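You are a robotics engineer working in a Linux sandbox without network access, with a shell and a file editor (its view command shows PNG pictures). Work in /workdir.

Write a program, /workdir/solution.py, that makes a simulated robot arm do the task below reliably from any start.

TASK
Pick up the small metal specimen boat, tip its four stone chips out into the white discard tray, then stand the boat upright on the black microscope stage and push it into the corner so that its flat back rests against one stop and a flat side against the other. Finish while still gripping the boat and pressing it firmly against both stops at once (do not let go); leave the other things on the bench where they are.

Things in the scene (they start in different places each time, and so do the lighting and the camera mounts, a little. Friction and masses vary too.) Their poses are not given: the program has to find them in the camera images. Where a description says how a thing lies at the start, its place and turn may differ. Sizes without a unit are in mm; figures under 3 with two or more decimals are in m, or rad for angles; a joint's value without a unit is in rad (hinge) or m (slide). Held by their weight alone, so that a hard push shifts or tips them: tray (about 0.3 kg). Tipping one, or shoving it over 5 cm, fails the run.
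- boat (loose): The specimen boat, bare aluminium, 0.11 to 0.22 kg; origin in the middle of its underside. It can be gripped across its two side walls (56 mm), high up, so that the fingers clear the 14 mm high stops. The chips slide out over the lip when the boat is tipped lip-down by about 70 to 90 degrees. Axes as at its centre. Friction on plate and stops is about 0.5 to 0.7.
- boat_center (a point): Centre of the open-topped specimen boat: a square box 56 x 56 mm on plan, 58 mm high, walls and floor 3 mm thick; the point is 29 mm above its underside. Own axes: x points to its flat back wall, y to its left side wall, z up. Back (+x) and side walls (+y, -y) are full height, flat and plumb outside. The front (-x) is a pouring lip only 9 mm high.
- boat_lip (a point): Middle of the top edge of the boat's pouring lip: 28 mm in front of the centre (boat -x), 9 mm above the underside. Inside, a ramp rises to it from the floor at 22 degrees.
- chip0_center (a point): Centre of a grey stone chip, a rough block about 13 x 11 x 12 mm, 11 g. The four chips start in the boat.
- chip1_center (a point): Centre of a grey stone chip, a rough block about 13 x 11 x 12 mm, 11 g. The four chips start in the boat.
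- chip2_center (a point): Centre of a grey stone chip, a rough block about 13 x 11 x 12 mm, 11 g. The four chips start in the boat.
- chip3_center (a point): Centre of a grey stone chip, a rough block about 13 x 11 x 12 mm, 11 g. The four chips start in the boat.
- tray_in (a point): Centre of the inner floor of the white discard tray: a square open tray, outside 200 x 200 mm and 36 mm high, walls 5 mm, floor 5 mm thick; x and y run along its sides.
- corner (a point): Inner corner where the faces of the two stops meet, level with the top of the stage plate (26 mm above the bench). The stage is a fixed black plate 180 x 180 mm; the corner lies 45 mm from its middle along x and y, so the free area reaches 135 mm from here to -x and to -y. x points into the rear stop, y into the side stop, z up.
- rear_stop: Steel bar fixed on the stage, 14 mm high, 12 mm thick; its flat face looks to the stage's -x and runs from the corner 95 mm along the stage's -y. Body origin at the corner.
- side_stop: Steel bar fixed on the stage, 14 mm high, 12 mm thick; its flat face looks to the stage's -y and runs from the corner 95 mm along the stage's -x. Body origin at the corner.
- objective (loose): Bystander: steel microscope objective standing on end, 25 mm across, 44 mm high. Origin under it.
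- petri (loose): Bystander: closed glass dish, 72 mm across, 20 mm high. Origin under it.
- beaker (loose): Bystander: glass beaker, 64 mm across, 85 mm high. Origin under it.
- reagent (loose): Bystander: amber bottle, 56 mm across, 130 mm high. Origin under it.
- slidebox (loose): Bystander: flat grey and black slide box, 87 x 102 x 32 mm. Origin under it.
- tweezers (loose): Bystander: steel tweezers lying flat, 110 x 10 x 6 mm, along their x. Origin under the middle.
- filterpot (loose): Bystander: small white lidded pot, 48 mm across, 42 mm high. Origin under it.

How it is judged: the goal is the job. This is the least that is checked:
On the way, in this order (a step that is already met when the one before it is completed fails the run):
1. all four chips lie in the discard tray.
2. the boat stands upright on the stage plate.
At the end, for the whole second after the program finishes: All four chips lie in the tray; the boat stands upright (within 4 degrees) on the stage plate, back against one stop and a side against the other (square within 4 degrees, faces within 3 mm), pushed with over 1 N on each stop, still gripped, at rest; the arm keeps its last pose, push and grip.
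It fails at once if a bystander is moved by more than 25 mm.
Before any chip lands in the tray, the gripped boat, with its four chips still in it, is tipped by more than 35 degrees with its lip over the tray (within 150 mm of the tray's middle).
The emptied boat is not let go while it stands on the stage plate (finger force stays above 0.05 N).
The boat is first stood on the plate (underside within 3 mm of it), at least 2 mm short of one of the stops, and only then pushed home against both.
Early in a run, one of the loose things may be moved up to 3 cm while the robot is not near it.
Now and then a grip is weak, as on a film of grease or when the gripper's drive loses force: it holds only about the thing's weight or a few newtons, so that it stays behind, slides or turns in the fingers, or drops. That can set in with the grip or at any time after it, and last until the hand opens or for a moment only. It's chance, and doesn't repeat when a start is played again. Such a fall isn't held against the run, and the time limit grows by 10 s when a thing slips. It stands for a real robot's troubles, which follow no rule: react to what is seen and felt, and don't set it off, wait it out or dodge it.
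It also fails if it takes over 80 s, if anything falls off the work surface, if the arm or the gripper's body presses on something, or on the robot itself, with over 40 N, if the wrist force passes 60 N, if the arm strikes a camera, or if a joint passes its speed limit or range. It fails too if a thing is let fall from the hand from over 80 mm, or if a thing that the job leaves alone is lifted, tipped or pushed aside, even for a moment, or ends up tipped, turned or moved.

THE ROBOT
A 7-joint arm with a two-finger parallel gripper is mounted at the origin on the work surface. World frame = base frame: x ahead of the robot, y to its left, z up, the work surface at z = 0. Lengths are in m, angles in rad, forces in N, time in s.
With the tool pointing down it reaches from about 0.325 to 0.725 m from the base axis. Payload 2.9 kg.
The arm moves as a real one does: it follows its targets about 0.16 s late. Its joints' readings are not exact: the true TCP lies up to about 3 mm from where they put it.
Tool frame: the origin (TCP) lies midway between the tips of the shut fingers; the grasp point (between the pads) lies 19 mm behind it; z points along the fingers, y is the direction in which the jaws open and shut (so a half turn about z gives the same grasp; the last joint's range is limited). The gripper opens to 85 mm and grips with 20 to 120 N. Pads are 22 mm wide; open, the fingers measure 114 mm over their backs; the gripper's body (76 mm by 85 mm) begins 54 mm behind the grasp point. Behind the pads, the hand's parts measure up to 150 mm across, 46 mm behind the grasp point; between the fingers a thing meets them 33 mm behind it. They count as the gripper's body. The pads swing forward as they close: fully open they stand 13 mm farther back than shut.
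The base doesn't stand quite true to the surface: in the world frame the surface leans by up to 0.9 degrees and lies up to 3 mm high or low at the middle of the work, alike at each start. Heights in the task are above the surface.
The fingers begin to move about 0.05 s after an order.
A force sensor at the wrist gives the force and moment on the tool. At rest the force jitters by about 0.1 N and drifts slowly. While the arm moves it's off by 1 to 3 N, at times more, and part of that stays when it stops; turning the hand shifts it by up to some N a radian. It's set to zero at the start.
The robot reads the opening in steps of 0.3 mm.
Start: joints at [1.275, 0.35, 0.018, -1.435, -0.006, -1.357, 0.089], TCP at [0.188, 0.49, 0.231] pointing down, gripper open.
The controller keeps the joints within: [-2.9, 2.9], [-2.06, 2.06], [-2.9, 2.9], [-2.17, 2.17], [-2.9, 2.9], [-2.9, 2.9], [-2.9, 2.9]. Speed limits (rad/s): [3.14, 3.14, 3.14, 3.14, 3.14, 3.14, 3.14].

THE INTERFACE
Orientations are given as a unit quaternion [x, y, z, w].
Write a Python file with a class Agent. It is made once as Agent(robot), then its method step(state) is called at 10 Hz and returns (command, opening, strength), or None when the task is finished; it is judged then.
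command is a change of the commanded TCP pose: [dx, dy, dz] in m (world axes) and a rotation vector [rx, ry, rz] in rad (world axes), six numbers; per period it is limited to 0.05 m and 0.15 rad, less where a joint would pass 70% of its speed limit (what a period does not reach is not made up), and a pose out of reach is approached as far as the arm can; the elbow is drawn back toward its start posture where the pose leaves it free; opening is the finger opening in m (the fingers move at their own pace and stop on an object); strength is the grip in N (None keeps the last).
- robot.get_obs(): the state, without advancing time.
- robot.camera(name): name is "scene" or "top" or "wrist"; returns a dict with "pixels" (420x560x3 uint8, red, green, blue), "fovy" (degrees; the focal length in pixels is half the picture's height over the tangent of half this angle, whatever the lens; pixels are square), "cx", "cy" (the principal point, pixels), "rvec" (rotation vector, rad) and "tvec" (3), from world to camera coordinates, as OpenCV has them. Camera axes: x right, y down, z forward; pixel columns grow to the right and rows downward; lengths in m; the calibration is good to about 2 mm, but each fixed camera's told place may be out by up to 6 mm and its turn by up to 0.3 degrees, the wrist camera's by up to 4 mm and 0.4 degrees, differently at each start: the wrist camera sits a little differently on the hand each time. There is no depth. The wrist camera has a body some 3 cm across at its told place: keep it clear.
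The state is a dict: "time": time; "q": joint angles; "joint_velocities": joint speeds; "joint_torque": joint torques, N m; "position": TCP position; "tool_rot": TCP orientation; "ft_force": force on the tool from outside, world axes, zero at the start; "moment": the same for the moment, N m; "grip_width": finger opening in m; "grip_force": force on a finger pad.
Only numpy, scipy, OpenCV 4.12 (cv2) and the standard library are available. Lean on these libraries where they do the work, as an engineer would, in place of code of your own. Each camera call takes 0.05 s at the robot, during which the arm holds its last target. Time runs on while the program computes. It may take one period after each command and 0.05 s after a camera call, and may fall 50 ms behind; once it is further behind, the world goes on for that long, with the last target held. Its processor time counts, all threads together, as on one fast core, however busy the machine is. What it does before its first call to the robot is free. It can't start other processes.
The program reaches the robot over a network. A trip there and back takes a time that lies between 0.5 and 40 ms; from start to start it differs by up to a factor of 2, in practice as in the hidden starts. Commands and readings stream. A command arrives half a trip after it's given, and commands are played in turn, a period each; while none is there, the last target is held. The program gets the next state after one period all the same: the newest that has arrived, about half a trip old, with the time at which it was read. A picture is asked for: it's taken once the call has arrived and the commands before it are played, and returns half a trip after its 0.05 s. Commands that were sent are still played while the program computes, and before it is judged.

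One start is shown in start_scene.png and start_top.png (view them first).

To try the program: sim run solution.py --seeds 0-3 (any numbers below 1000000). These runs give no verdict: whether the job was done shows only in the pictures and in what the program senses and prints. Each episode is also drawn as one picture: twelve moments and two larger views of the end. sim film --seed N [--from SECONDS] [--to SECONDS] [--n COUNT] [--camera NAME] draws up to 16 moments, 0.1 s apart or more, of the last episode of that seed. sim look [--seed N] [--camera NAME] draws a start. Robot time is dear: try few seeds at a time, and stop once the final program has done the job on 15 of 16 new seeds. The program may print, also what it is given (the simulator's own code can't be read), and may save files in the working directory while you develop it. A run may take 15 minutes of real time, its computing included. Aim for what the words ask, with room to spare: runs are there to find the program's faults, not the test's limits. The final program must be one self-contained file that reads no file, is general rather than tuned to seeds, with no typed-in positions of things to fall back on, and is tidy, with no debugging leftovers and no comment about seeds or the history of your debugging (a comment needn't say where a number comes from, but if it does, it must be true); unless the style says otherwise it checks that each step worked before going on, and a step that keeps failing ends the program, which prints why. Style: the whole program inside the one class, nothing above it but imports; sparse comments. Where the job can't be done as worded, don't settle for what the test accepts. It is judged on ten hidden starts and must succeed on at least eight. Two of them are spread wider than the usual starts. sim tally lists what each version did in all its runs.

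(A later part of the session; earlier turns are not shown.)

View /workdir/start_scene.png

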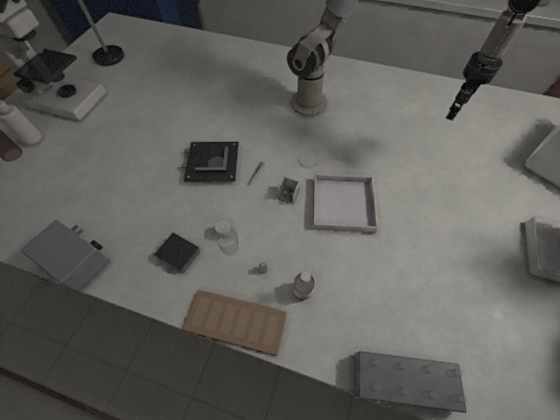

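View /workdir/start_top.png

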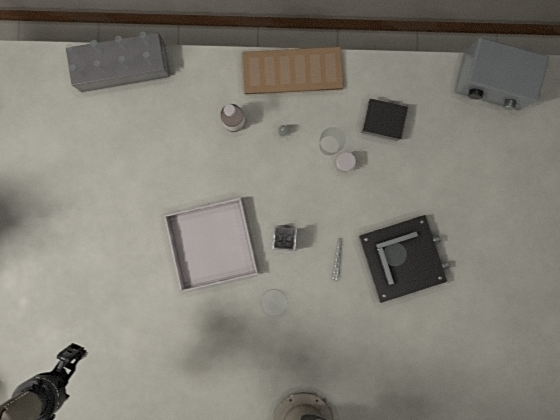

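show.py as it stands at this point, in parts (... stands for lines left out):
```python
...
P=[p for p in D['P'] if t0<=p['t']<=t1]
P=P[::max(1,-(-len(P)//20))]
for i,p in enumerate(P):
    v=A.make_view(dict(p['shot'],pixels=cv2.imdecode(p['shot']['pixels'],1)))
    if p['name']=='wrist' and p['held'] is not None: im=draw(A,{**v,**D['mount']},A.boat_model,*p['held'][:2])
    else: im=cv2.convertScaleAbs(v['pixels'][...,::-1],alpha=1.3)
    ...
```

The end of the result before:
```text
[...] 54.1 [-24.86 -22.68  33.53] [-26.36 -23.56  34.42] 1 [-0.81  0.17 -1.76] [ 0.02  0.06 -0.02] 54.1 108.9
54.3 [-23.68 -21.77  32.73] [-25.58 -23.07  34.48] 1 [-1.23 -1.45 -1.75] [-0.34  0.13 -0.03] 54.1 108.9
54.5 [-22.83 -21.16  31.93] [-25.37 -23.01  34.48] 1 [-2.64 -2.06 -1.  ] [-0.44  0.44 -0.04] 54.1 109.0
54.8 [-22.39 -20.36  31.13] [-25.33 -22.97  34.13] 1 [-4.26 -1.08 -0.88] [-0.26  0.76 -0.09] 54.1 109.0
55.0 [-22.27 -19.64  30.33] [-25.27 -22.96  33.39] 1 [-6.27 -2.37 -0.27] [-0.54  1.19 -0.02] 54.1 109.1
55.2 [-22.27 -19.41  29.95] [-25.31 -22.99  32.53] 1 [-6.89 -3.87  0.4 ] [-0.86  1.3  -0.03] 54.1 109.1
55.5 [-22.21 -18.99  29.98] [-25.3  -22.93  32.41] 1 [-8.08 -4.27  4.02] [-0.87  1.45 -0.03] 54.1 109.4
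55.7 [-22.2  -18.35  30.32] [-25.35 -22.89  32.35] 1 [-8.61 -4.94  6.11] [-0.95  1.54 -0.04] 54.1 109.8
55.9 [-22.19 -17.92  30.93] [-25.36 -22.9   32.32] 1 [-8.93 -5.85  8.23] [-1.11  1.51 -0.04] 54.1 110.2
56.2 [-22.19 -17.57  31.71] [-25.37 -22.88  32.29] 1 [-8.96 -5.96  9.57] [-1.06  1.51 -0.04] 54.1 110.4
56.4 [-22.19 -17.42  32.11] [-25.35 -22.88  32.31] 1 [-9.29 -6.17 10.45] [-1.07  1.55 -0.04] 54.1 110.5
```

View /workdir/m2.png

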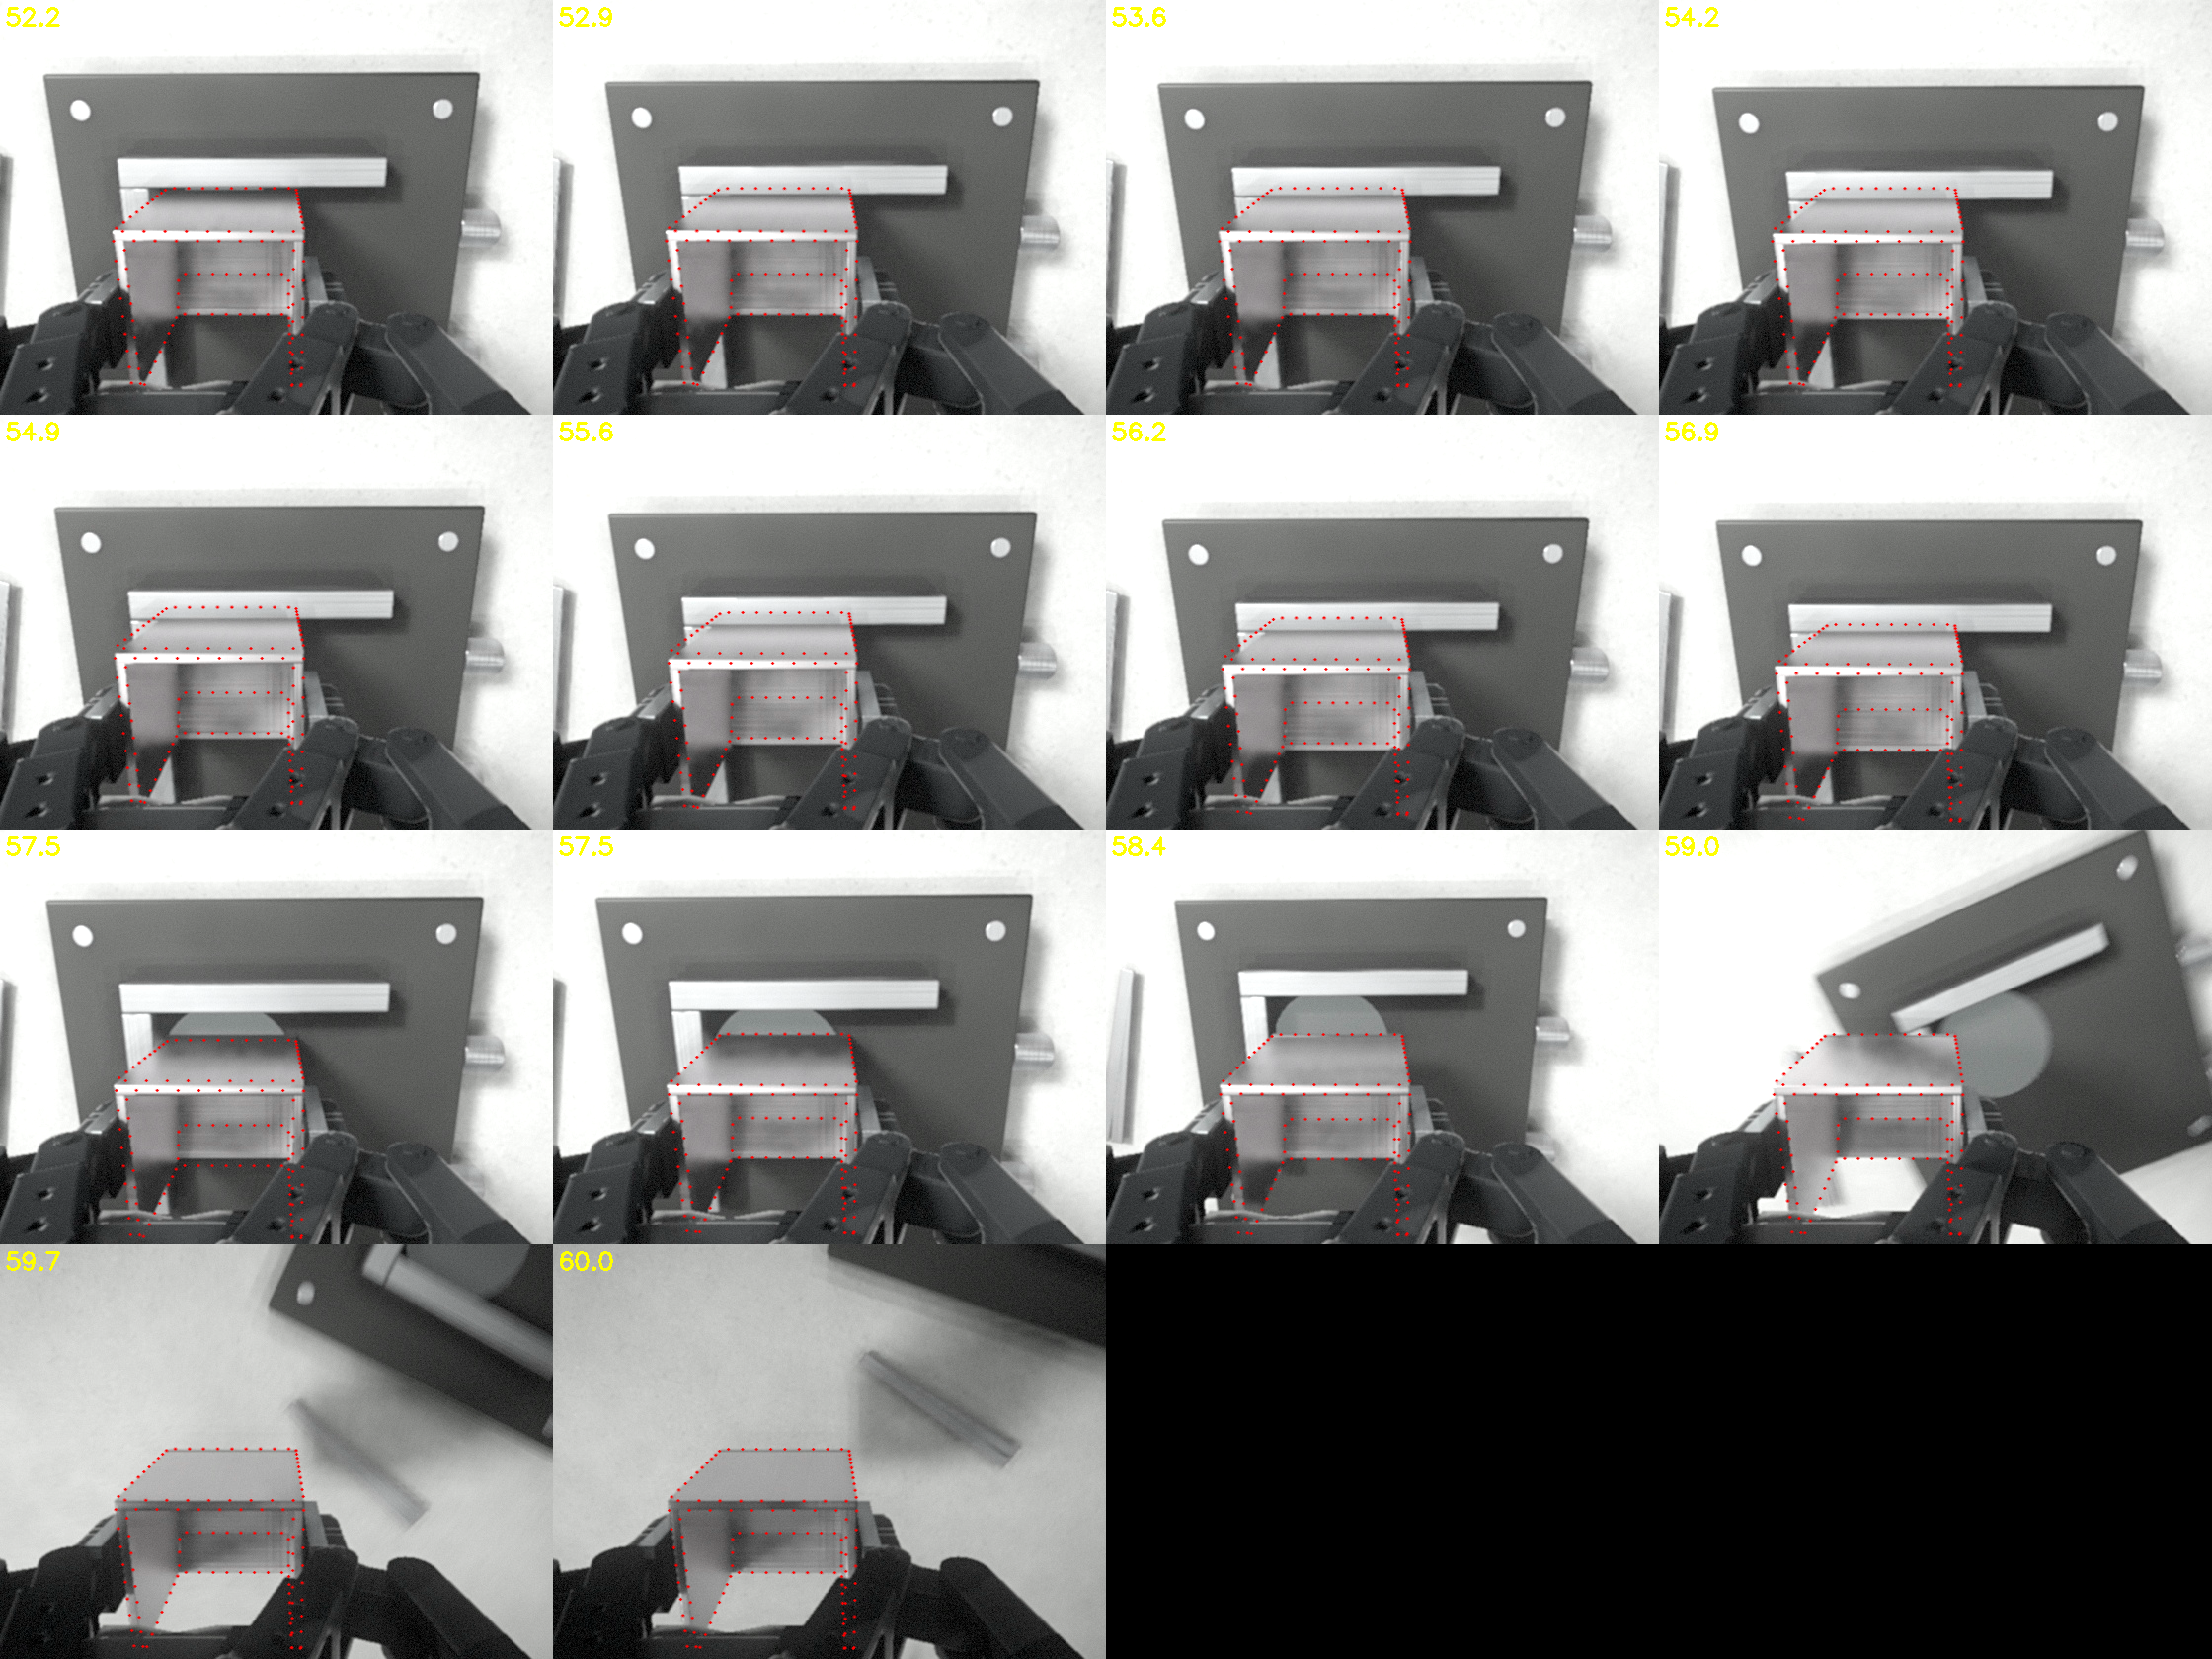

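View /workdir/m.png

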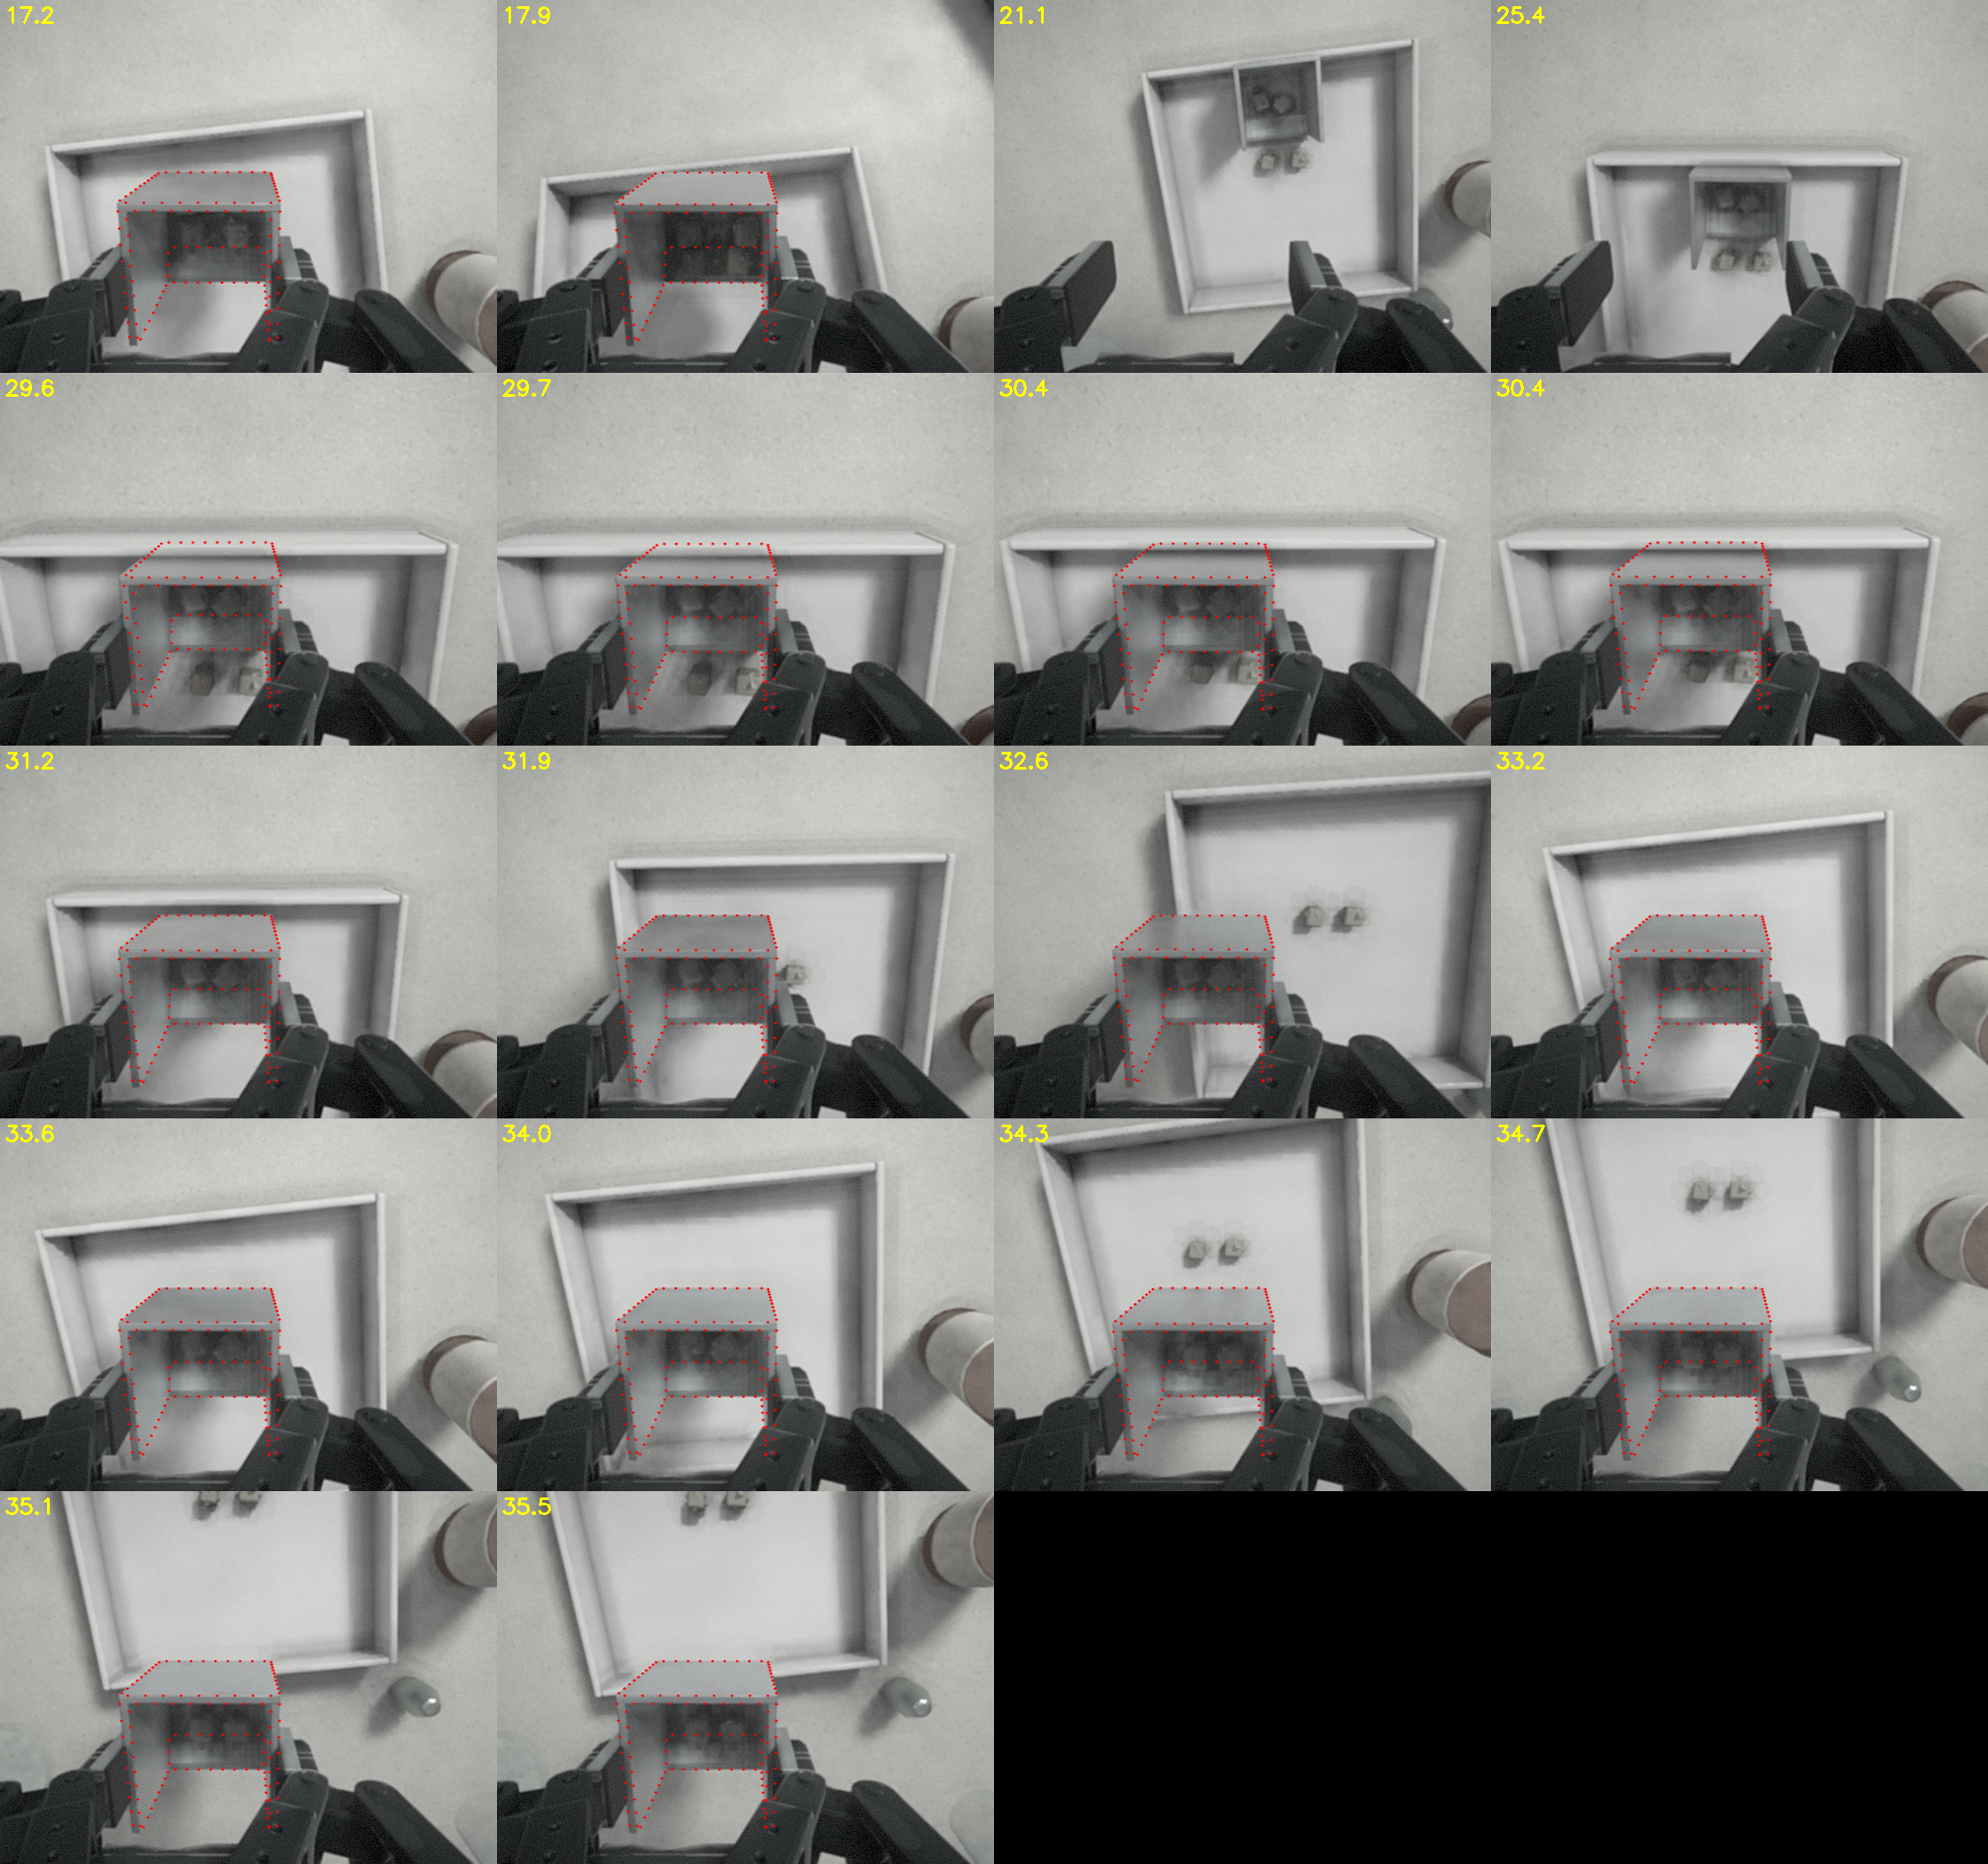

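```bash
cd /workdir; python3 - <<'E'
from ed import *
sub('force < .3 * self.STRENGTH','force < .75 * self.STRENGTH')
sub('''        yield from self.wait(2)
        self.watch()
        yield from self.rise()''','''        yield from self.wait(2)
        self.watch(self.SHIFT_LIMIT / 2)
        yield from self.rise()''')
sub('def watch(self):','def watch(self, limit=SHIFT_LIMIT):')
sub('self.grasped) > self.SHIFT_LIMIT:','self.grasped) > limit:')
sub('''np.interp(np.linalg.norm(pos[:2]), [.45, .72], np.radians([85, 50]))''','''np.radians(np.interp(np.linalg.norm(pos[:2]), [.45, .6, .75], [85, 63, 44]))''')
sub('''        yield from self.carry(self.tcp_for(self.tray[1] + .035 * ahead, yaw, 0.) + [0, 0, self.CARRY_HEIGHT], yaw, 0.)
''','''        spot = self.reachable(self.tray[1]) + .035 * ahead + [0, 0, self.CARRY_HEIGHT]
        yield from self.carry(self.tcp_for(spot, yaw, 0.), yaw, 0.)
''')
sub('return self.tray[1] + self.turn(yaw) @ place','return self.reachable(self.tray[1]) + self.turn(yaw) @ place')
span('            side = self.turn(yaw) @','            yield from self.settle(.008)','''            if abs(yaw - self.yaw) > .3:
                yield from self.move(np.r_[pos[:2], .145], yaw)
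            offset = [0, 0, .065] if lead > .06 else [0, .045 * (-1) ** count, .115]
            yield from self.move(pos + self.turn(yaw) @ offset, yaw)
''')
sub('push[2] < -.5 and lift < .0006 else 0','-9 < push[2] < -.5 and lift < .0006 else 0')
sub('''            yield from self.send(self.pos + rot @ [*ahead, -np.clip(down, -4e-4, 4e-4)])
''','''            pos = self.pos + rot @ [*ahead, -np.clip(down, -4e-4, 4e-4)]
            if lift > .0005:
                pos[2] = min(pos[2], plate)
            yield from self.send(pos)
''')
sub('down = .3 * max(0, lift - .0002)','down = .2 * max(0, lift - .0002)')
sub('foot[:2].min() < -.003 or skew > 3.2','foot[:2].min() < -.002 or skew > 3')
sub('def make_view(self, shot, barrel=.04):','def make_view(self, shot, barrel):\n        """Camera model plus a field of edge directions (angle doubled, so that contrast sign does not matter)."""')
sub('''    def press(self''','''    def press(self''')
sub('''        self.poured = False
''','''        self.fit_score = 0.  # how well the model of the held boat has been fitting
        self.poured = False
''')
import re,shutil
shutil.copy('solution.py','debug.py')
L=open('solution.py').read().split('\n')
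L=[l for l in L if not re.match(r'\s*(print\("(first|votes|tray|chips|wide|held|settle|stage)|self\.(plan|dark) = )',l)]
open('solution.py','w').write('\n'.join(L))
E
sed -i 's/cat solution.py/cat debug.py/' go.sh; sed -i "s/pixels=cv2.imdecode(p\['shot'\]\['pixels'\],1)))/pixels=cv2.imdecode(p['shot']['pixels'],1)),.04)/" show.py; awk 'length>120{print FILENAME": "FNR}' solution.py; cat solution.py
```

```text
import itertools

import cv2
import numpy as np
from scipy.spatial.transform import Rotation as Rot


class Agent:
    """Empties the specimen boat into the tray and seats it in the corner of the stage.

    The hand frame has its origin at the TCP, x towards the wrist camera and z up the hand.
    A hand pose is (TCP, yaw, tilt); a positive tilt raises the camera side. The boat is
    held with its back wall on the camera side, so a positive tilt pours.
    """

    class Failure(Exception):
        pass

    class Slip(Exception):
        pass

    HALF, HALF_HEIGHT, PLATE, TRAY_FLOOR = .028, .029, .026, .005
    CORNERS = np.array(list(itertools.product((-1, 1), repeat=3))) * [HALF, HALF, HALF_HEIGHT]
    GRIP_HEIGHT = .022  # TCP above the boat's underside
    CARRY_HEIGHT = .062  # underside above the bench
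    OPEN, STRENGTH = .072, 100.
    YAW_MIDDLE, YAW_RANGE = .075, 2.78  # hand yaw about the bearing that the last joint allows
    PRESS = 7.
    SHIFT_LIMIT = 16.  # pixels; a smaller shift in the fingers is allowed for instead of regripping
    BARREL = .04  # radial distortion of the wrist lens

    def __init__(self, robot):
        self.robot = robot
        self.build_models()
        self.opening = self.OPEN
        self.held = None  # the boat's pose in the hand frame
        self.grasped = None  # the same as gripped; None while shifts are tolerated
        self.home = None  # a spot known to be clear, where the boat was found
        self.last_seen = None  # the boat's pose when it was last in the hand
        self.fit_score = 0.  # how well the model of the held boat has been fitting
        self.poured = False
        self.ticks = self.weak_ticks = 0
        self.script = self.run()

    def step(self, state):
        self.state = state
        try:
            command = next(self.script, None)
        except self.Failure as why:
            print(f"Stopped at {state['time']:.1f} s: {why}")
            return None
        return None if command is None else (command, self.opening, self.STRENGTH)

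    # The job

    def run(self):
        rot, self.pos = self.hand_pose()
        self.yaw, self.tilt = self.heading(rot), 0.
        wrist = self.look("wrist")
        self.mount = dict(rot=wrist["rot"] @ rot, eye=(wrist["eye"] - self.pos) @ rot)
        guesses, toppled, emptied = self.survey(), False, False
        for _ in range(7):
            try:
                rot, pos = yield from self.find_boat(guesses, toppled)
                if self.home is None:
                    self.home = pos - [0, 0, self.HALF_HEIGHT], self.heading(rot)
                yield from self.pick(rot, pos)
                if self.held[0][0, 0] < .99 or self.held[0][2, 2] < .99:
                    print("The boat needs another grip: setting it down.")
                    guesses, toppled = yield from self.park()
                    continue
                if not emptied:
                    yield from self.empty()
                    emptied = True
                yield from self.seat()
                return
            except self.Slip as why:
                print(f"Slip at {self.state['time']:.1f} s: {why}.")
                guesses, toppled = yield from self.park()
        raise self.Failure("the boat keeps slipping")

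    def find_boat(self, guesses, toppled):
        for guess in guesses:
            found = yield from self.inspect(guess, toppled)
            if found:
                return found
        raise self.Failure("cannot find the boat")

    def inspect(self, guess, toppled):
        """Finds the boat near a guess; several wrist views vote on which way it faces."""
        faces = [np.eye(3)]
        if toppled:
            faces += list(Rot.from_rotvec(np.pi / 2 * np.array(
                [[0, 1, 0], [0, -1, 0], [1, 0, 0], [-1, 0, 0], [0, 2, 0]])).as_matrix())
        yaw = self.yaw if np.linalg.norm((guess - self.pos)[:2]) < .1 else self.bearing(guess)
        spot = np.r_[guess[:2], .15] + self.turn(yaw) @ [-.03 if toppled else -.01, .05, 0]
        yield from self.move(self.reachable(spot), yaw, 0.)
        yield from self.wait(3)
        view = self.look("wrist")
        places = self.grid([*guess[:2], self.HALF_HEIGHT], .08 if toppled else .05, .005)
        places[:, 2] += self.floor(places)
        rots = [self.turn(a) @ face for face in faces for a in np.radians(np.arange(0, 360, 7.5))]
        score, rot, pos = self.search(self.boat_model, view, rots, places, self.flat_moves(.002, .001, .04), keep=10)
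        if score < .4:
            return None
        base = np.angle(((rot[0] + 1j * rot[1]) ** 4).sum()) / 4
        rots = [self.turn(base + k * np.pi / 2) @ face for face in faces for k in range(4)]
        # A toppled boat looks much alike from several sides, but it mostly turns about the jaw axis.
        likely = [.06 * (toppled and r[:, 1] @ self.last_seen[0][:, 1] > .7) for r in rots]
        votes = np.zeros(len(rots))
        moves = self.flat_moves(.001, .004 if toppled else .0015, .02)
        for count in range(1, 6):
            places = self.grid([*pos[:2], self.floor(pos) + self.HALF_HEIGHT], .012, .002)
            fits = [self.search(self.boat_model, view, [r], places, moves) for r in rots]
            votes += np.add([fit[0] for fit in fits], likely)
            score, rot, pos = fits[votes.argmax()]
            lead = np.diff(np.sort(votes))[-1]
            yaw = self.grasp_angles(rot, pos)[0]
            if count > 1 and score < .4:
                return None
            if count > 1 and abs(self.wrap(2 * (yaw - self.yaw))) < .6 and (lead > .06 or count > 3):
                return rot, pos
            if lead < .04 and count < 3:
                yaw = self.yaw
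            if abs(yaw - self.yaw) > .3:
                yield from self.move(np.r_[pos[:2], .145], yaw)
            offset = [0, 0, .065] if lead > .06 else [0, .045 * (-1) ** count, .115]
            yield from self.move(pos + self.turn(yaw) @ offset, yaw)
            yield from self.settle(.008)
            view = self.look("wrist")
        return None

    def grasp_angles(self, rot, pos):
        """Hand yaw and tilt for a grip that lets the boat be turned upright about the jaw axis."""
        bearing = self.bearing(pos) + self.YAW_MIDDLE
        up = rot[:, 2]
        lying = abs(up[2]) < .7
        offset = self.wrap((self.bearing(up) if lying else self.heading(rot)) - bearing)
        if abs(offset) > self.YAW_RANGE - .5 * lying:
            offset = self.wrap(offset + np.pi)
        yaw = bearing + offset
        return yaw, .35 * np.sign(self.pitch(self.turn(yaw).T @ rot)) * lying

    def pick(self, rot, pos):
        yaw, tilt = self.grasp_angles(rot, pos)
        hand = self.turn(yaw, tilt)
        # In the tray the finger tips stay above its walls.
        height = self.GRIP_HEIGHT + .01 * (self.floor(pos) == self.TRAY_FLOOR)
        centre = np.array([0, 0, self.HALF_HEIGHT - height - .005 * abs(np.sign(tilt))])
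        target = pos - hand @ centre
        for opening in (self.OPEN, .082):
            self.opening = opening
            yield from self.move(target + [0, 0, .048], yaw, tilt)
            yield from self.settle()
            blocked = yield from self.lower(target[2], .005, 8.)
            if not blocked or self.state["position"][2] < target[2] + .01:
                break
        else:
            yield from self.move(target + [0, 0, .06])
            raise self.Failure("the fingers cannot get down beside the boat")
        if blocked:
            yield from self.send(self.state["position"] + [0, 0, .002])
            centre = (pos - self.pos) @ hand
        self.opening = 0.
        yield from self.wait(5)
        self.held, self.last_seen, self.weak_ticks = (hand.T @ rot, centre), (rot, pos), 0
        if abs(self.state["grip_width"] - 2 * self.HALF) > .006:
            self.held = None
            raise self.Slip("the fingers did not close on the walls")
        self.fit_score, *self.held = self.gauge(self.look_in_hand(), 0., [.002, .006, 0])
        self.grasped = self.held
        yield from self.move(self.pos + [0, 0, .014], speed=.06)
        yield from self.wait(2)
        self.watch(self.SHIFT_LIMIT / 2)
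        yield from self.rise()

    def park(self):
        """Stands the boat on its home spot if it is still held.

        Returns where to look for it and whether it may have toppled.
        """
        self.grasped = None
        spot, heading = self.home
        toppled = True
        try:
            if self.held is not None:
                yield from self.set_down(spot, heading)
                toppled = self.boat_pose()[0][2, 2] < .95
        except self.Slip as why:
            print(f"Slip at {self.state['time']:.1f} s: {why}.")
        self.held, self.opening = None, self.OPEN
        yield from self.wait(5)
        yield from self.move(np.r_[self.pos[:2], max(.12, self.pos[2] + .02)])
        return [self.last_seen[1], spot, self.tray[1]], toppled

    def set_down(self, spot, heading):
        self.watch()
        rot = self.held[0]
        if abs(self.pitch(rot)) > .25:
            yaw = self.pour_yaw(spot) - np.pi * (self.pitch(rot) > 0)
        else:
            bearing = self.bearing(spot) + self.YAW_MIDDLE
            wanted = np.clip(self.wrap(heading - bearing), -self.YAW_RANGE + .25, self.YAW_RANGE - .25)
            yaw = bearing + self.wrap(wanted + np.pi * (rot[0, 0] < 0))
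        if np.linalg.norm((self.boat_pose()[1] - spot)[:2]) > .02 or rot[0, 0] < .96:
            # The hand leans only once it has its final yaw; leaning outwards would overstretch the arm.
            yield from self.rise()
            lean = np.clip(self.level(), 0, max(0, self.tilt))
            if abs(lean - self.tilt) > .1:
                yield from self.move(self.pos + [0, 0, .01], tilt=lean)
            lean = lean * (abs(self.pitch(rot)) > .25)
            yield from self.carry(self.tcp_for(spot, yaw, lean) + [0, 0, self.CARRY_HEIGHT], yaw, lean)
            self.watch()
            yield from self.move(self.tcp_for(spot, yaw, self.level()) + [0, 0, .05], yaw, self.level())
        else:
            yaw, spot = self.yaw, np.r_[self.boat_pose()[1][:2], spot[2]]
        target = self.tcp_for(spot, yaw, self.level())
        yield from self.move(np.r_[target[:2], min(self.pos[2], target[2] + .006)], yaw, self.level(), speed=.1)
        yield from self.wait(2)
        yield from self.lower(target[2] - .006, .0012, 2.)

    def empty(self):
        yaw = self.pour_yaw(self.tray[1])
        ahead = self.turn(yaw)[:, 0]
        spot = self.reachable(self.tray[1]) + .035 * ahead + [0, 0, self.CARRY_HEIGHT]
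        yield from self.carry(self.tcp_for(spot, yaw, 0.), yaw, 0.)
        yield from self.wait(3)
        rot, centre = self.tray
        rots = [self.turn(a) @ rot for a in np.radians(np.arange(-9, 10, 3))]
        score, rot, centre = self.search(self.tray_model, self.look_past_boat(), rots, self.grid(centre, .045, .003),
                                         self.flat_moves(.002, 0, .02))
        if score < .1:
            raise self.Failure("the tray is not under the boat")
        self.tray = rot, centre
        if self.poured and (yield from self.count_chips())[0] >= 4:
            return
        for steepest in np.radians([90, 97]):
            self.poured = True
            yield from self.pour(yaw, steepest)
            chips, doubtful = yield from self.count_chips()
            if chips >= 4:
                return
        if chips + doubtful < 4:
            raise self.Failure(f"only {chips} chips are seen in the tray")

    def pour(self, yaw, steepest):
        rot, pos = self.held
        lip = pos + rot @ [-self.HALF, 0, .009 - self.HALF_HEIGHT]

        # The chips leave low and beyond the middle, as they roll back towards the hand.
        # The lip then rises so that the level hand clears the tray's wall and the low things.
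        def tcp(tilt):
            angle = np.degrees(tilt)
            place = [np.interp(angle, [0, 35], [.007, .03]), 0,
                     np.interp(angle, [0, 20, 42, 62, 78, 90, 100], [.071, .064, .036, .036, .052, .072, .095])]
            return self.reachable(self.tray[1]) + self.turn(yaw) @ place - self.turn(yaw, tilt) @ lip

        steepest = min(steepest - self.pitch(rot), np.radians(99))
        yield from self.move(tcp(0.), yaw, 0.)
        for tilt in steepest * self.ease(32):
            yield from self.send(tcp(tilt), yaw, tilt)
        yield from self.wait(7)
        for u in self.ease(22):
            tilt = steepest * (1 - u)
            yield from self.send(np.r_[tcp(tilt)[:2], (1 - u) * tcp(steepest)[2] + u * .12], yaw, tilt)

    def count_chips(self):
        """Chips seen in the tray, and dark spots in its corners that may be chips or shadows."""
        rot, centre = self.tray
        ticks = np.arange(-100, 101) / 1000
        floor = np.stack(np.broadcast_arrays(ticks[:, None], ticks, .008), -1) @ rot.T + centre
        plan = np.ones(floor.shape[:2], np.float32)
        for back in (.015, .11):
            yield from self.move(centre + self.turn(self.yaw) @ [-back, 0, .12])
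            yield from self.wait(2)
            view = self.look_past_boat()
            pixels = self.project(view, floor)
            seen = self.sample(view["clear"], pixels) > .99
            grey = self.sample(view["grey"], pixels)
            plan[seen] = grey[seen] / np.percentile(grey[seen], 70)
        # Closing along either wall keeps the walls and their shadows in the background.
        line = np.ones((1, 61), np.uint8)
        background = np.minimum(*(cv2.morphologyEx(plan, cv2.MORPH_CLOSE, k) for k in (line, line.T)))
        dark = cv2.morphologyEx((plan < .82 * background).astype(np.uint8), cv2.MORPH_OPEN, np.ones((5, 5), np.uint8))
        _, _, stats, middles = cv2.connectedComponentsWithStats(dark)
        areas, cornered = stats[1:, cv2.CC_STAT_AREA], np.abs(middles[1:] - 100).min(1) > 68
        spots = areas[(areas > 100) & ~cornered]
        single = spots[(spots > 200) & (spots < 450)]
        one_chip = np.clip(single.mean(), 270, 360) if len(single) else 320  # mm2, with its shadow
        return int(np.maximum(1, np.round(spots / one_chip)).sum()), int((cornered & (areas > 100)).sum())

    def seat(self):
        rot, corner = self.stage
        yaw = self.bearing(corner) + self.wrap(self.heading(rot) - self.bearing(corner))

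        def short_by(gap, height):
            spot = corner + rot @ [-self.HALF - gap, -self.HALF - gap, height]
            return self.tcp_for(spot, yaw, self.level())

        yield from self.carry(short_by(.02, self.CARRY_HEIGHT - self.PLATE), yaw, self.level())
        yield from self.settle(.005)
        rot, corner = self.find_corner(rot, corner, .022)
        yaw += self.wrap(self.heading(rot) - yaw)
        self.watch()
        yield from self.move(short_by(.008, .007), yaw, self.level(), speed=.08)
        yield from self.settle()
        zero = yield from self.mean_force(2)
< truncated lines 308-450 >
...iods):
            yield from self.wait(1)
            total += self.state["ft_force"]
        return total / periods

    @staticmethod
    def ease(periods):
        """Shares of a path after each period, with the speed ramped up and down."""
        count = np.arange(1, periods + 1)
        pace = np.minimum(np.minimum(count, count[::-1]), 5)
        return np.cumsum(pace) / pace.sum()

    def move(self, pos, yaw=None, tilt=None, speed=.36, via=None):
        start = np.r_[self.pos, self.yaw, self.tilt]
        end = np.r_[pos, self.yaw if yaw is None else yaw, self.tilt if tilt is None else tilt]
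        middle = (start + end) / 2
        if via is not None:
            middle[:3] = via
        length = np.linalg.norm(middle[:3] - start[:3]) + np.linalg.norm(end[:3] - middle[:3])
        seconds = max(length / speed, np.hypot((end[3] - start[3]) / 1.25, (end[4] - start[4]) / .9))
        for u in self.ease(int(10 * seconds + min(4, 8 * seconds)) + 1):
            pose = (1 - u) ** 2 * start + 2 * u * (1 - u) * middle + u ** 2 * end
            yield from self.send(pose[:3], *pose[3:])

    def carry(self, pos, yaw, tilt):
        """Moves on a curve bent towards the base, away from the far row of things."""
        middle = (self.pos + pos) / 2
        middle[:2] *= min(1, .5 / np.linalg.norm(middle[:2]))
        yield from self.move(pos, yaw, tilt, speed=.3, via=middle)

    def settle(self, tolerance=.002):
        """Waits for the arm to stop, then makes up what it did not reach."""
        for _ in range(4):
            yield from self.wait(2)
            for _ in range(8):
                before = self.state["position"]
                yield from self.wait(1)
                if np.linalg.norm(self.state["position"] - before) < .0008:
                    break
            rot, pos = self.hand_pose()
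            shift, spin = self.pos - pos, Rot.from_matrix(self.turn(self.yaw, self.tilt) @ rot.T).as_rotvec()
            if np.linalg.norm(shift) < tolerance and np.linalg.norm(spin) < 6 * tolerance:
                return
            yield .7 * np.r_[shift, spin]
        if np.linalg.norm(shift) > 3 * tolerance or np.linalg.norm(spin) > 25 * tolerance:
            raise self.Failure("the arm does not reach its pose")

    def lower(self, height, step, limit):
        """Goes down to a height, unless the force rises by the limit first; says whether it did."""
        zero = self.state["ft_force"][2]
        for _ in range(int(max(0, self.pos[2] - height) / step) + 4):
            yield from self.send(np.r_[self.pos[:2], max(height, self.pos[2] - step)])
            if self.state["ft_force"][2] - zero > limit:
                return True
        return False

    # Finding things

    def survey(self):
        """Finds the stage and the tray from above and returns likely places of the boat."""
        top = self.look("top")
        bench = self.grid([0, 0, 0], .8, .01)
        reach = np.linalg.norm(bench, axis=1)
        bench = bench[(reach > .3) & (reach < .8) & (bench[:, 0] > .2)]
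        pixels = self.project(top, bench[:, None] + [0, 0, .03])
        unhidden = np.abs(pixels.ravel() - self.project(top, self.pos)) > 45
        bench, pixels = bench[unhidden], pixels[unhidden]
        grey = top["grey"]
        shade = np.log((grey + 5) / (cv2.medianBlur(grey.astype(np.uint8), 151) + 5.)).astype(np.float32)

        darkest = bench[self.sample(cv2.blur(np.clip(shade, -.7, 0), (61, 61)), pixels).argmin()]
        fits = [self.scan(self.stage_model, top, rot, self.grid(darkest + rot @ [.045, .045, self.PLATE], .036, .006))
                for rot in map(self.turn, np.radians(np.arange(-180, 180, 5)))]
        score, *self.stage = self.refine_best(self.stage_model, top, fits, self.flat_moves(.003, 0, .03), 6)
        if score < .4:
            raise self.Failure("cannot find the stage")
        self.tray = self.find_tray(top, bench[~self.within(bench, *self.stage_middle(), .15)])

        dark = np.clip(-shade, 0, .5)
        detail = np.minimum(np.abs(shade - cv2.GaussianBlur(shade, (0, 0), 2)), .15)
        colour = cv2.GaussianBlur(top["pixels"].astype(np.float32), (0, 0), 1.5)
        red = colour[..., 0] / (colour.mean(2) + 5)
        amber = cv2.blur((red > np.median(red) + .06).astype(np.float32), (25, 25)) > .08
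        blob = (cv2.blur(dark, (19, 19)) - cv2.blur(dark, (41, 41))) * cv2.blur(detail, (17, 17)) * ~amber
        blob = self.sample(blob, pixels).ravel()
        blob *= ~self.within(bench, *self.stage_middle(), .115) & ~self.within(bench, *self.tray, .12)
        guesses = []
        for _ in range(3):
            guesses.append(bench[blob.argmax()])
            blob *= np.linalg.norm(bench - guesses[-1], axis=1) > .06
        return guesses

    def find_tray(self, top, places):
        score, rot, pos = self.search(self.tray_model, top, map(self.turn, np.radians(np.arange(-45, 45, 6))), places,
                                      self.flat_moves(.005, 0, .04))
        if score < .3:
            raise self.Failure("cannot find the tray")
        # The tray's shadow has the same outline, but only the tray has a thin bright rim.
        rim = self.model(self.ring(-.0975, -.0975, .0975, .0975, .036), [], .008)[0] @ rot.T
        ridge = np.minimum(cv2.morphologyEx(top["grey"], cv2.MORPH_TOPHAT, np.ones((5, 5), np.uint8)), 25)
        places = self.grid(pos, .04, .002)
        return rot, places[self.sample(ridge, self.project(top, rim + places[:, None])).mean(1).argmax()]

    def find_corner(self, rot, corner, reach):
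        score, *found = self.search(self.stage_model, self.look_past_boat(), [rot], self.grid(corner, reach, .002),
                                    self.flat_moves(.0015, .002, .01))
        if score < .2:
            raise self.Failure("the wrist camera does not see the stops")
        return found

    def stage_middle(self):
        rot, corner = self.stage
        return rot, corner - rot @ [.045, .045, 0]

    @staticmethod
    def within(points, rot, centre, half):
        return np.abs((points - centre) @ rot[:, :2]).max(-1) < half

    def floor(self, points):
        """Height of what lies under the points: bench, tray floor or stage plate."""
        return (self.PLATE * self.within(points, *self.stage_middle(), .09)
                + self.TRAY_FLOOR * self.within(points, *self.tray, .095))

    def look(self, name):
        return self.make_view(self.robot.camera(name), self.BARREL * (name == "wrist"))

    def look_in_hand(self):
        """A wrist view in the hand frame, with the gripper's body masked out."""
        view = {**self.look("wrist"), **self.mount}
        view["field"][0][int(self.project(view, np.array([-.03, 0, 0])).imag):] = 0
        return view

    def look_past_boat(self):
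        """A wrist view with the held boat and the fingers below it masked out."""
        view = self.look("wrist")
        outline = self.project({**view, **self.mount}, self.CORNERS @ self.held[0].T + self.held[1])
        fingers = self.project({**view, **self.mount}, np.array([.013, 0, 0])).imag
        clear = np.ones_like(view["grey"])
        cv2.fillConvexPoly(clear, cv2.convexHull(np.c_[outline.real, outline.imag].astype(np.int32)), 0)
        clear[int(fingers):] = 0
        view["clear"] = cv2.erode(clear, np.ones((11, 11), np.uint8))
        view["field"][0] *= view["clear"][..., None]
        return view

    # Fitting edge models to pictures

    def build_models(self):
        h, w, top = .028, .025, .058
        edges = [((h, -h, top), (h, h, top)), ((w, -w, top), (w, w, top)), ((h, -h, 0), (h, h, 0)),
                 ((-h, -h, 0), (-h, h, 0)), ((-h, -w, .009), (-h, w, .009)),
                 ((-.011, -w, .003), (-.011, w, .003))]
        for s in (1, -1):
            edges += self.chain((-h, s * h, 0), (-h, s * h, top), (h, s * h, top), (h, s * h, 0), (-h, s * h, 0))
            edges += self.chain((-.011, s * w, .003), (-h, s * w, .009), (-h, s * w, top), (w, s * w, top),
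                                (w, s * w, .003))
        solids = [((-h, w, 0), (h, h, top)), ((-h, -h, 0), (h, -w, top)), ((w, -h, 0), (h, h, top)),
                  ((-h, -h, 0), (h, h, .003)), ((-h, -h, 0), (-.027, h, .0085))]
        self.boat_model = self.model(edges, solids, .006, origin=(0, 0, .029))

        edges = [e for a, z in ((.1, 0), (.1, .036), (.095, .036), (.095, .005)) for e in self.ring(-a, -a, a, a, z)]
        solids = [((-.1, -.1, 0), (.1, -.095, .036)), ((-.1, .095, 0), (.1, .1, .036)),
                  ((-.1, -.1, 0), (-.095, .1, .036)), ((.095, -.1, 0), (.1, .1, .036))]
        self.tray_model = self.model(edges, solids, .02)

        edges = self.ring(-.135, -.135, .045, .045, 0) + self.chain(
            *[(x, y, .014) for x, y in ((0, 0), (0, -.095), (.012, -.095), (.012, .012), (-.095, .012),
                                        (-.095, 0), (0, 0))])
        solids = [((0, -.095, 0), (.012, .012, .014)), ((-.095, 0, 0), (.012, .012, .014))]
        self.stage_model = self.model(edges, solids, .008)

    @staticmethod
    def chain(*points):
        return list(zip(points, points[1:]))

    def ring(self, x0, y0, x1, y1, z):
        return self.chain((x0, y0, z), (x1, y0, z), (x1, y1, z), (x0, y1, z), (x0, y0, z))

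    @staticmethod
    def model(edges, solids, spacing, origin=(0, 0, 0)):
        points, steps = [], []
        for a, b in np.array(edges, float):
            n = max(1, round(np.linalg.norm(b - a) / spacing))
            points += [a + (b - a) * (i + .5) / n for i in range(n)]
            steps += [(b - a) / n] * n
        return np.array(points) - origin, np.array(steps), np.reshape(solids, (-1, 2, 3)) - origin

    def make_view(self, shot, barrel):
        """Camera model plus a field of edge directions (angle doubled, so that contrast sign does not matter)."""
        pixels = shot["pixels"]
        grey = cv2.GaussianBlur(pixels.astype(np.float32).mean(2), (0, 0), .6)
        grad = (cv2.Scharr(grey, -1, 1, 0) + 1j * cv2.Scharr(grey, -1, 0, 1)) / 32
        size = np.abs(grad) + 1e-6
        field = (grad / size) ** 2 * size / (size + .02 * grey.mean())
        rot = Rot.from_rotvec(shot["rvec"]).as_matrix()
        return dict(pixels=pixels, grey=grey, rot=rot, eye=-rot.T @ np.ravel(shot["tvec"]),
                    focal=len(pixels) / 2 / np.tan(np.radians(shot["fovy"]) / 2),
                    centre=complex(shot["cx"], shot["cy"]), barrel=barrel,
                    field={0: np.dstack([field.real, field.imag]).astype(np.float32)})

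    @staticmethod
    def project(view, points):
        c = (points - view["eye"]) @ view["rot"].T
        ray = (c[..., 0] + 1j * c[..., 1]) / np.maximum(c[..., 2], .01)
        if view["barrel"]:
            ray *= 1 - view["barrel"] * np.minimum(ray.real ** 2 + ray.imag ** 2, 1)
        return ray * view["focal"] + view["centre"]

    @staticmethod
    def sample(image, pixel):
        return cv2.remap(image, pixel.real.astype(np.float32), pixel.imag.astype(np.float32), cv2.INTER_LINEAR)

    @staticmethod
    def hidden(points, eye, solids):
        ray = (eye - points)[:, None] + 1e-9
        a = (solids[:, 0] + 2e-4 - points[:, None]) / ray
        b = (solids[:, 1] - 2e-4 - points[:, None]) / ray
        return (np.maximum(np.minimum(a, b).max(2), 0) < np.maximum(a, b).min(2)).any(1)

    def score(self, model, view, rot, pos, rots, places, blur):
        """Edge agreement of many poses; visibility and edge directions are taken at (rot, pos)."""
        points, steps, solids = model
        seen = ~self.hidden(points, (view["eye"] - pos) @ rot, solids)
        world = points[seen] @ rot.T + pos
        pixels = self.project(view, world)
        along = self.project(view, world + steps[seen] @ rot.T) - pixels + 1e-9
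        direction = along / np.abs(along)
        # Edges that nearly coincide in the picture share one vote.
        apart = (pixels[:, None] - pixels) / direction
        overlap = (np.maximum(0, 1 - np.abs(apart.real / along)) * np.maximum(0, 1 - np.abs(apart.imag) / 5)
                   * (direction[:, None] / direction).real ** 2)
        length = np.abs(along) / overlap.sum(1)
        # A pose that shows few edges must not win merely because they are easy to match.
        usual = .45 * np.linalg.norm(steps, axis=1).sum() * view["focal"] / np.linalg.norm(view["eye"] - pos)
        weight = -direction ** 2 * length / np.sqrt(length.sum() * usual)
        if blur not in view["field"]:
            view["field"][blur] = cv2.GaussianBlur(view["field"][0], (0, 0), blur)
        pixels = self.project(view, points[seen] @ np.swapaxes(rots, -1, -2) + places[:, None])
        found = self.sample(view["field"][blur], pixels)
        return found[..., 0] @ weight.real + found[..., 1] @ weight.imag

    def scan(self, model, view, rot, places):
        scores = self.score(model, view, rot, places.mean(0), rot, places, 2)
        return scores.max(), rot, places[scores.argmax()]

    def refine(self, model, view, rot, pos, moves):
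        """Cross-entropy search along the given rows of (shift, rotation vector)."""
        rng = np.random.default_rng(0)
        spread = np.eye(len(moves))
        for blur in (2, 2, 1, 1, 1, 0, 0, 0):
            draws = rng.multivariate_normal(np.zeros(len(moves)), spread, 120)
            draws[0] = 0
            delta = draws @ moves
            scores = self.score(model, view, rot, pos, Rot.from_rotvec(delta[:, 3:]).as_matrix() @ rot,
                                pos + delta[:, :3], blur)
            elite = np.argsort(-scores)[:12]
            spread = .25 * spread + .75 * np.cov(draws[elite].T)
            mean = delta[elite[:6]].mean(0)
            rot, pos = Rot.from_rotvec(mean[3:]).as_matrix() @ rot, pos + mean[:3]
        return scores.max(), rot, pos

    def refine_best(self, model, view, fits, moves, keep):
        fits = sorted(fits, key=lambda fit: -fit[0])[:keep]
        return max((self.refine(model, view, rot, pos, moves) for _, rot, pos in fits), key=lambda fit: fit[0])

    def search(self, model, view, rots, places, moves, keep=6):
        return self.refine_best(model, view, [self.scan(model, view, rot, places) for rot in rots], moves, keep)

    # Geometry

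    @staticmethod
    def grid(centre, reach, step):
        ticks = np.arange(-reach, reach + 1e-6, step)
        return np.array([(x, y, 0) for x in ticks for y in ticks]) + centre

    @staticmethod
    def turn(yaw, tilt=0.):
        return Rot.from_euler("ZY", [yaw, -tilt]).as_matrix()

    @staticmethod
    def flat_moves(shift, rise, yaw):
        return np.diag([shift, shift, rise, 0, 0, yaw])[[0, 1, 2, 5]]

    @staticmethod
    def heading(rot):
        return np.arctan2(-rot[0, 1], rot[1, 1])

    @staticmethod
    def pitch(rot):
        return np.arctan2(-rot[0, 2], rot[2, 2])

    @staticmethod
    def bearing(pos):
        return np.arctan2(pos[1], pos[0])

    @staticmethod
    def wrap(angle):
        return (angle + np.pi) % (2 * np.pi) - np.pi
```

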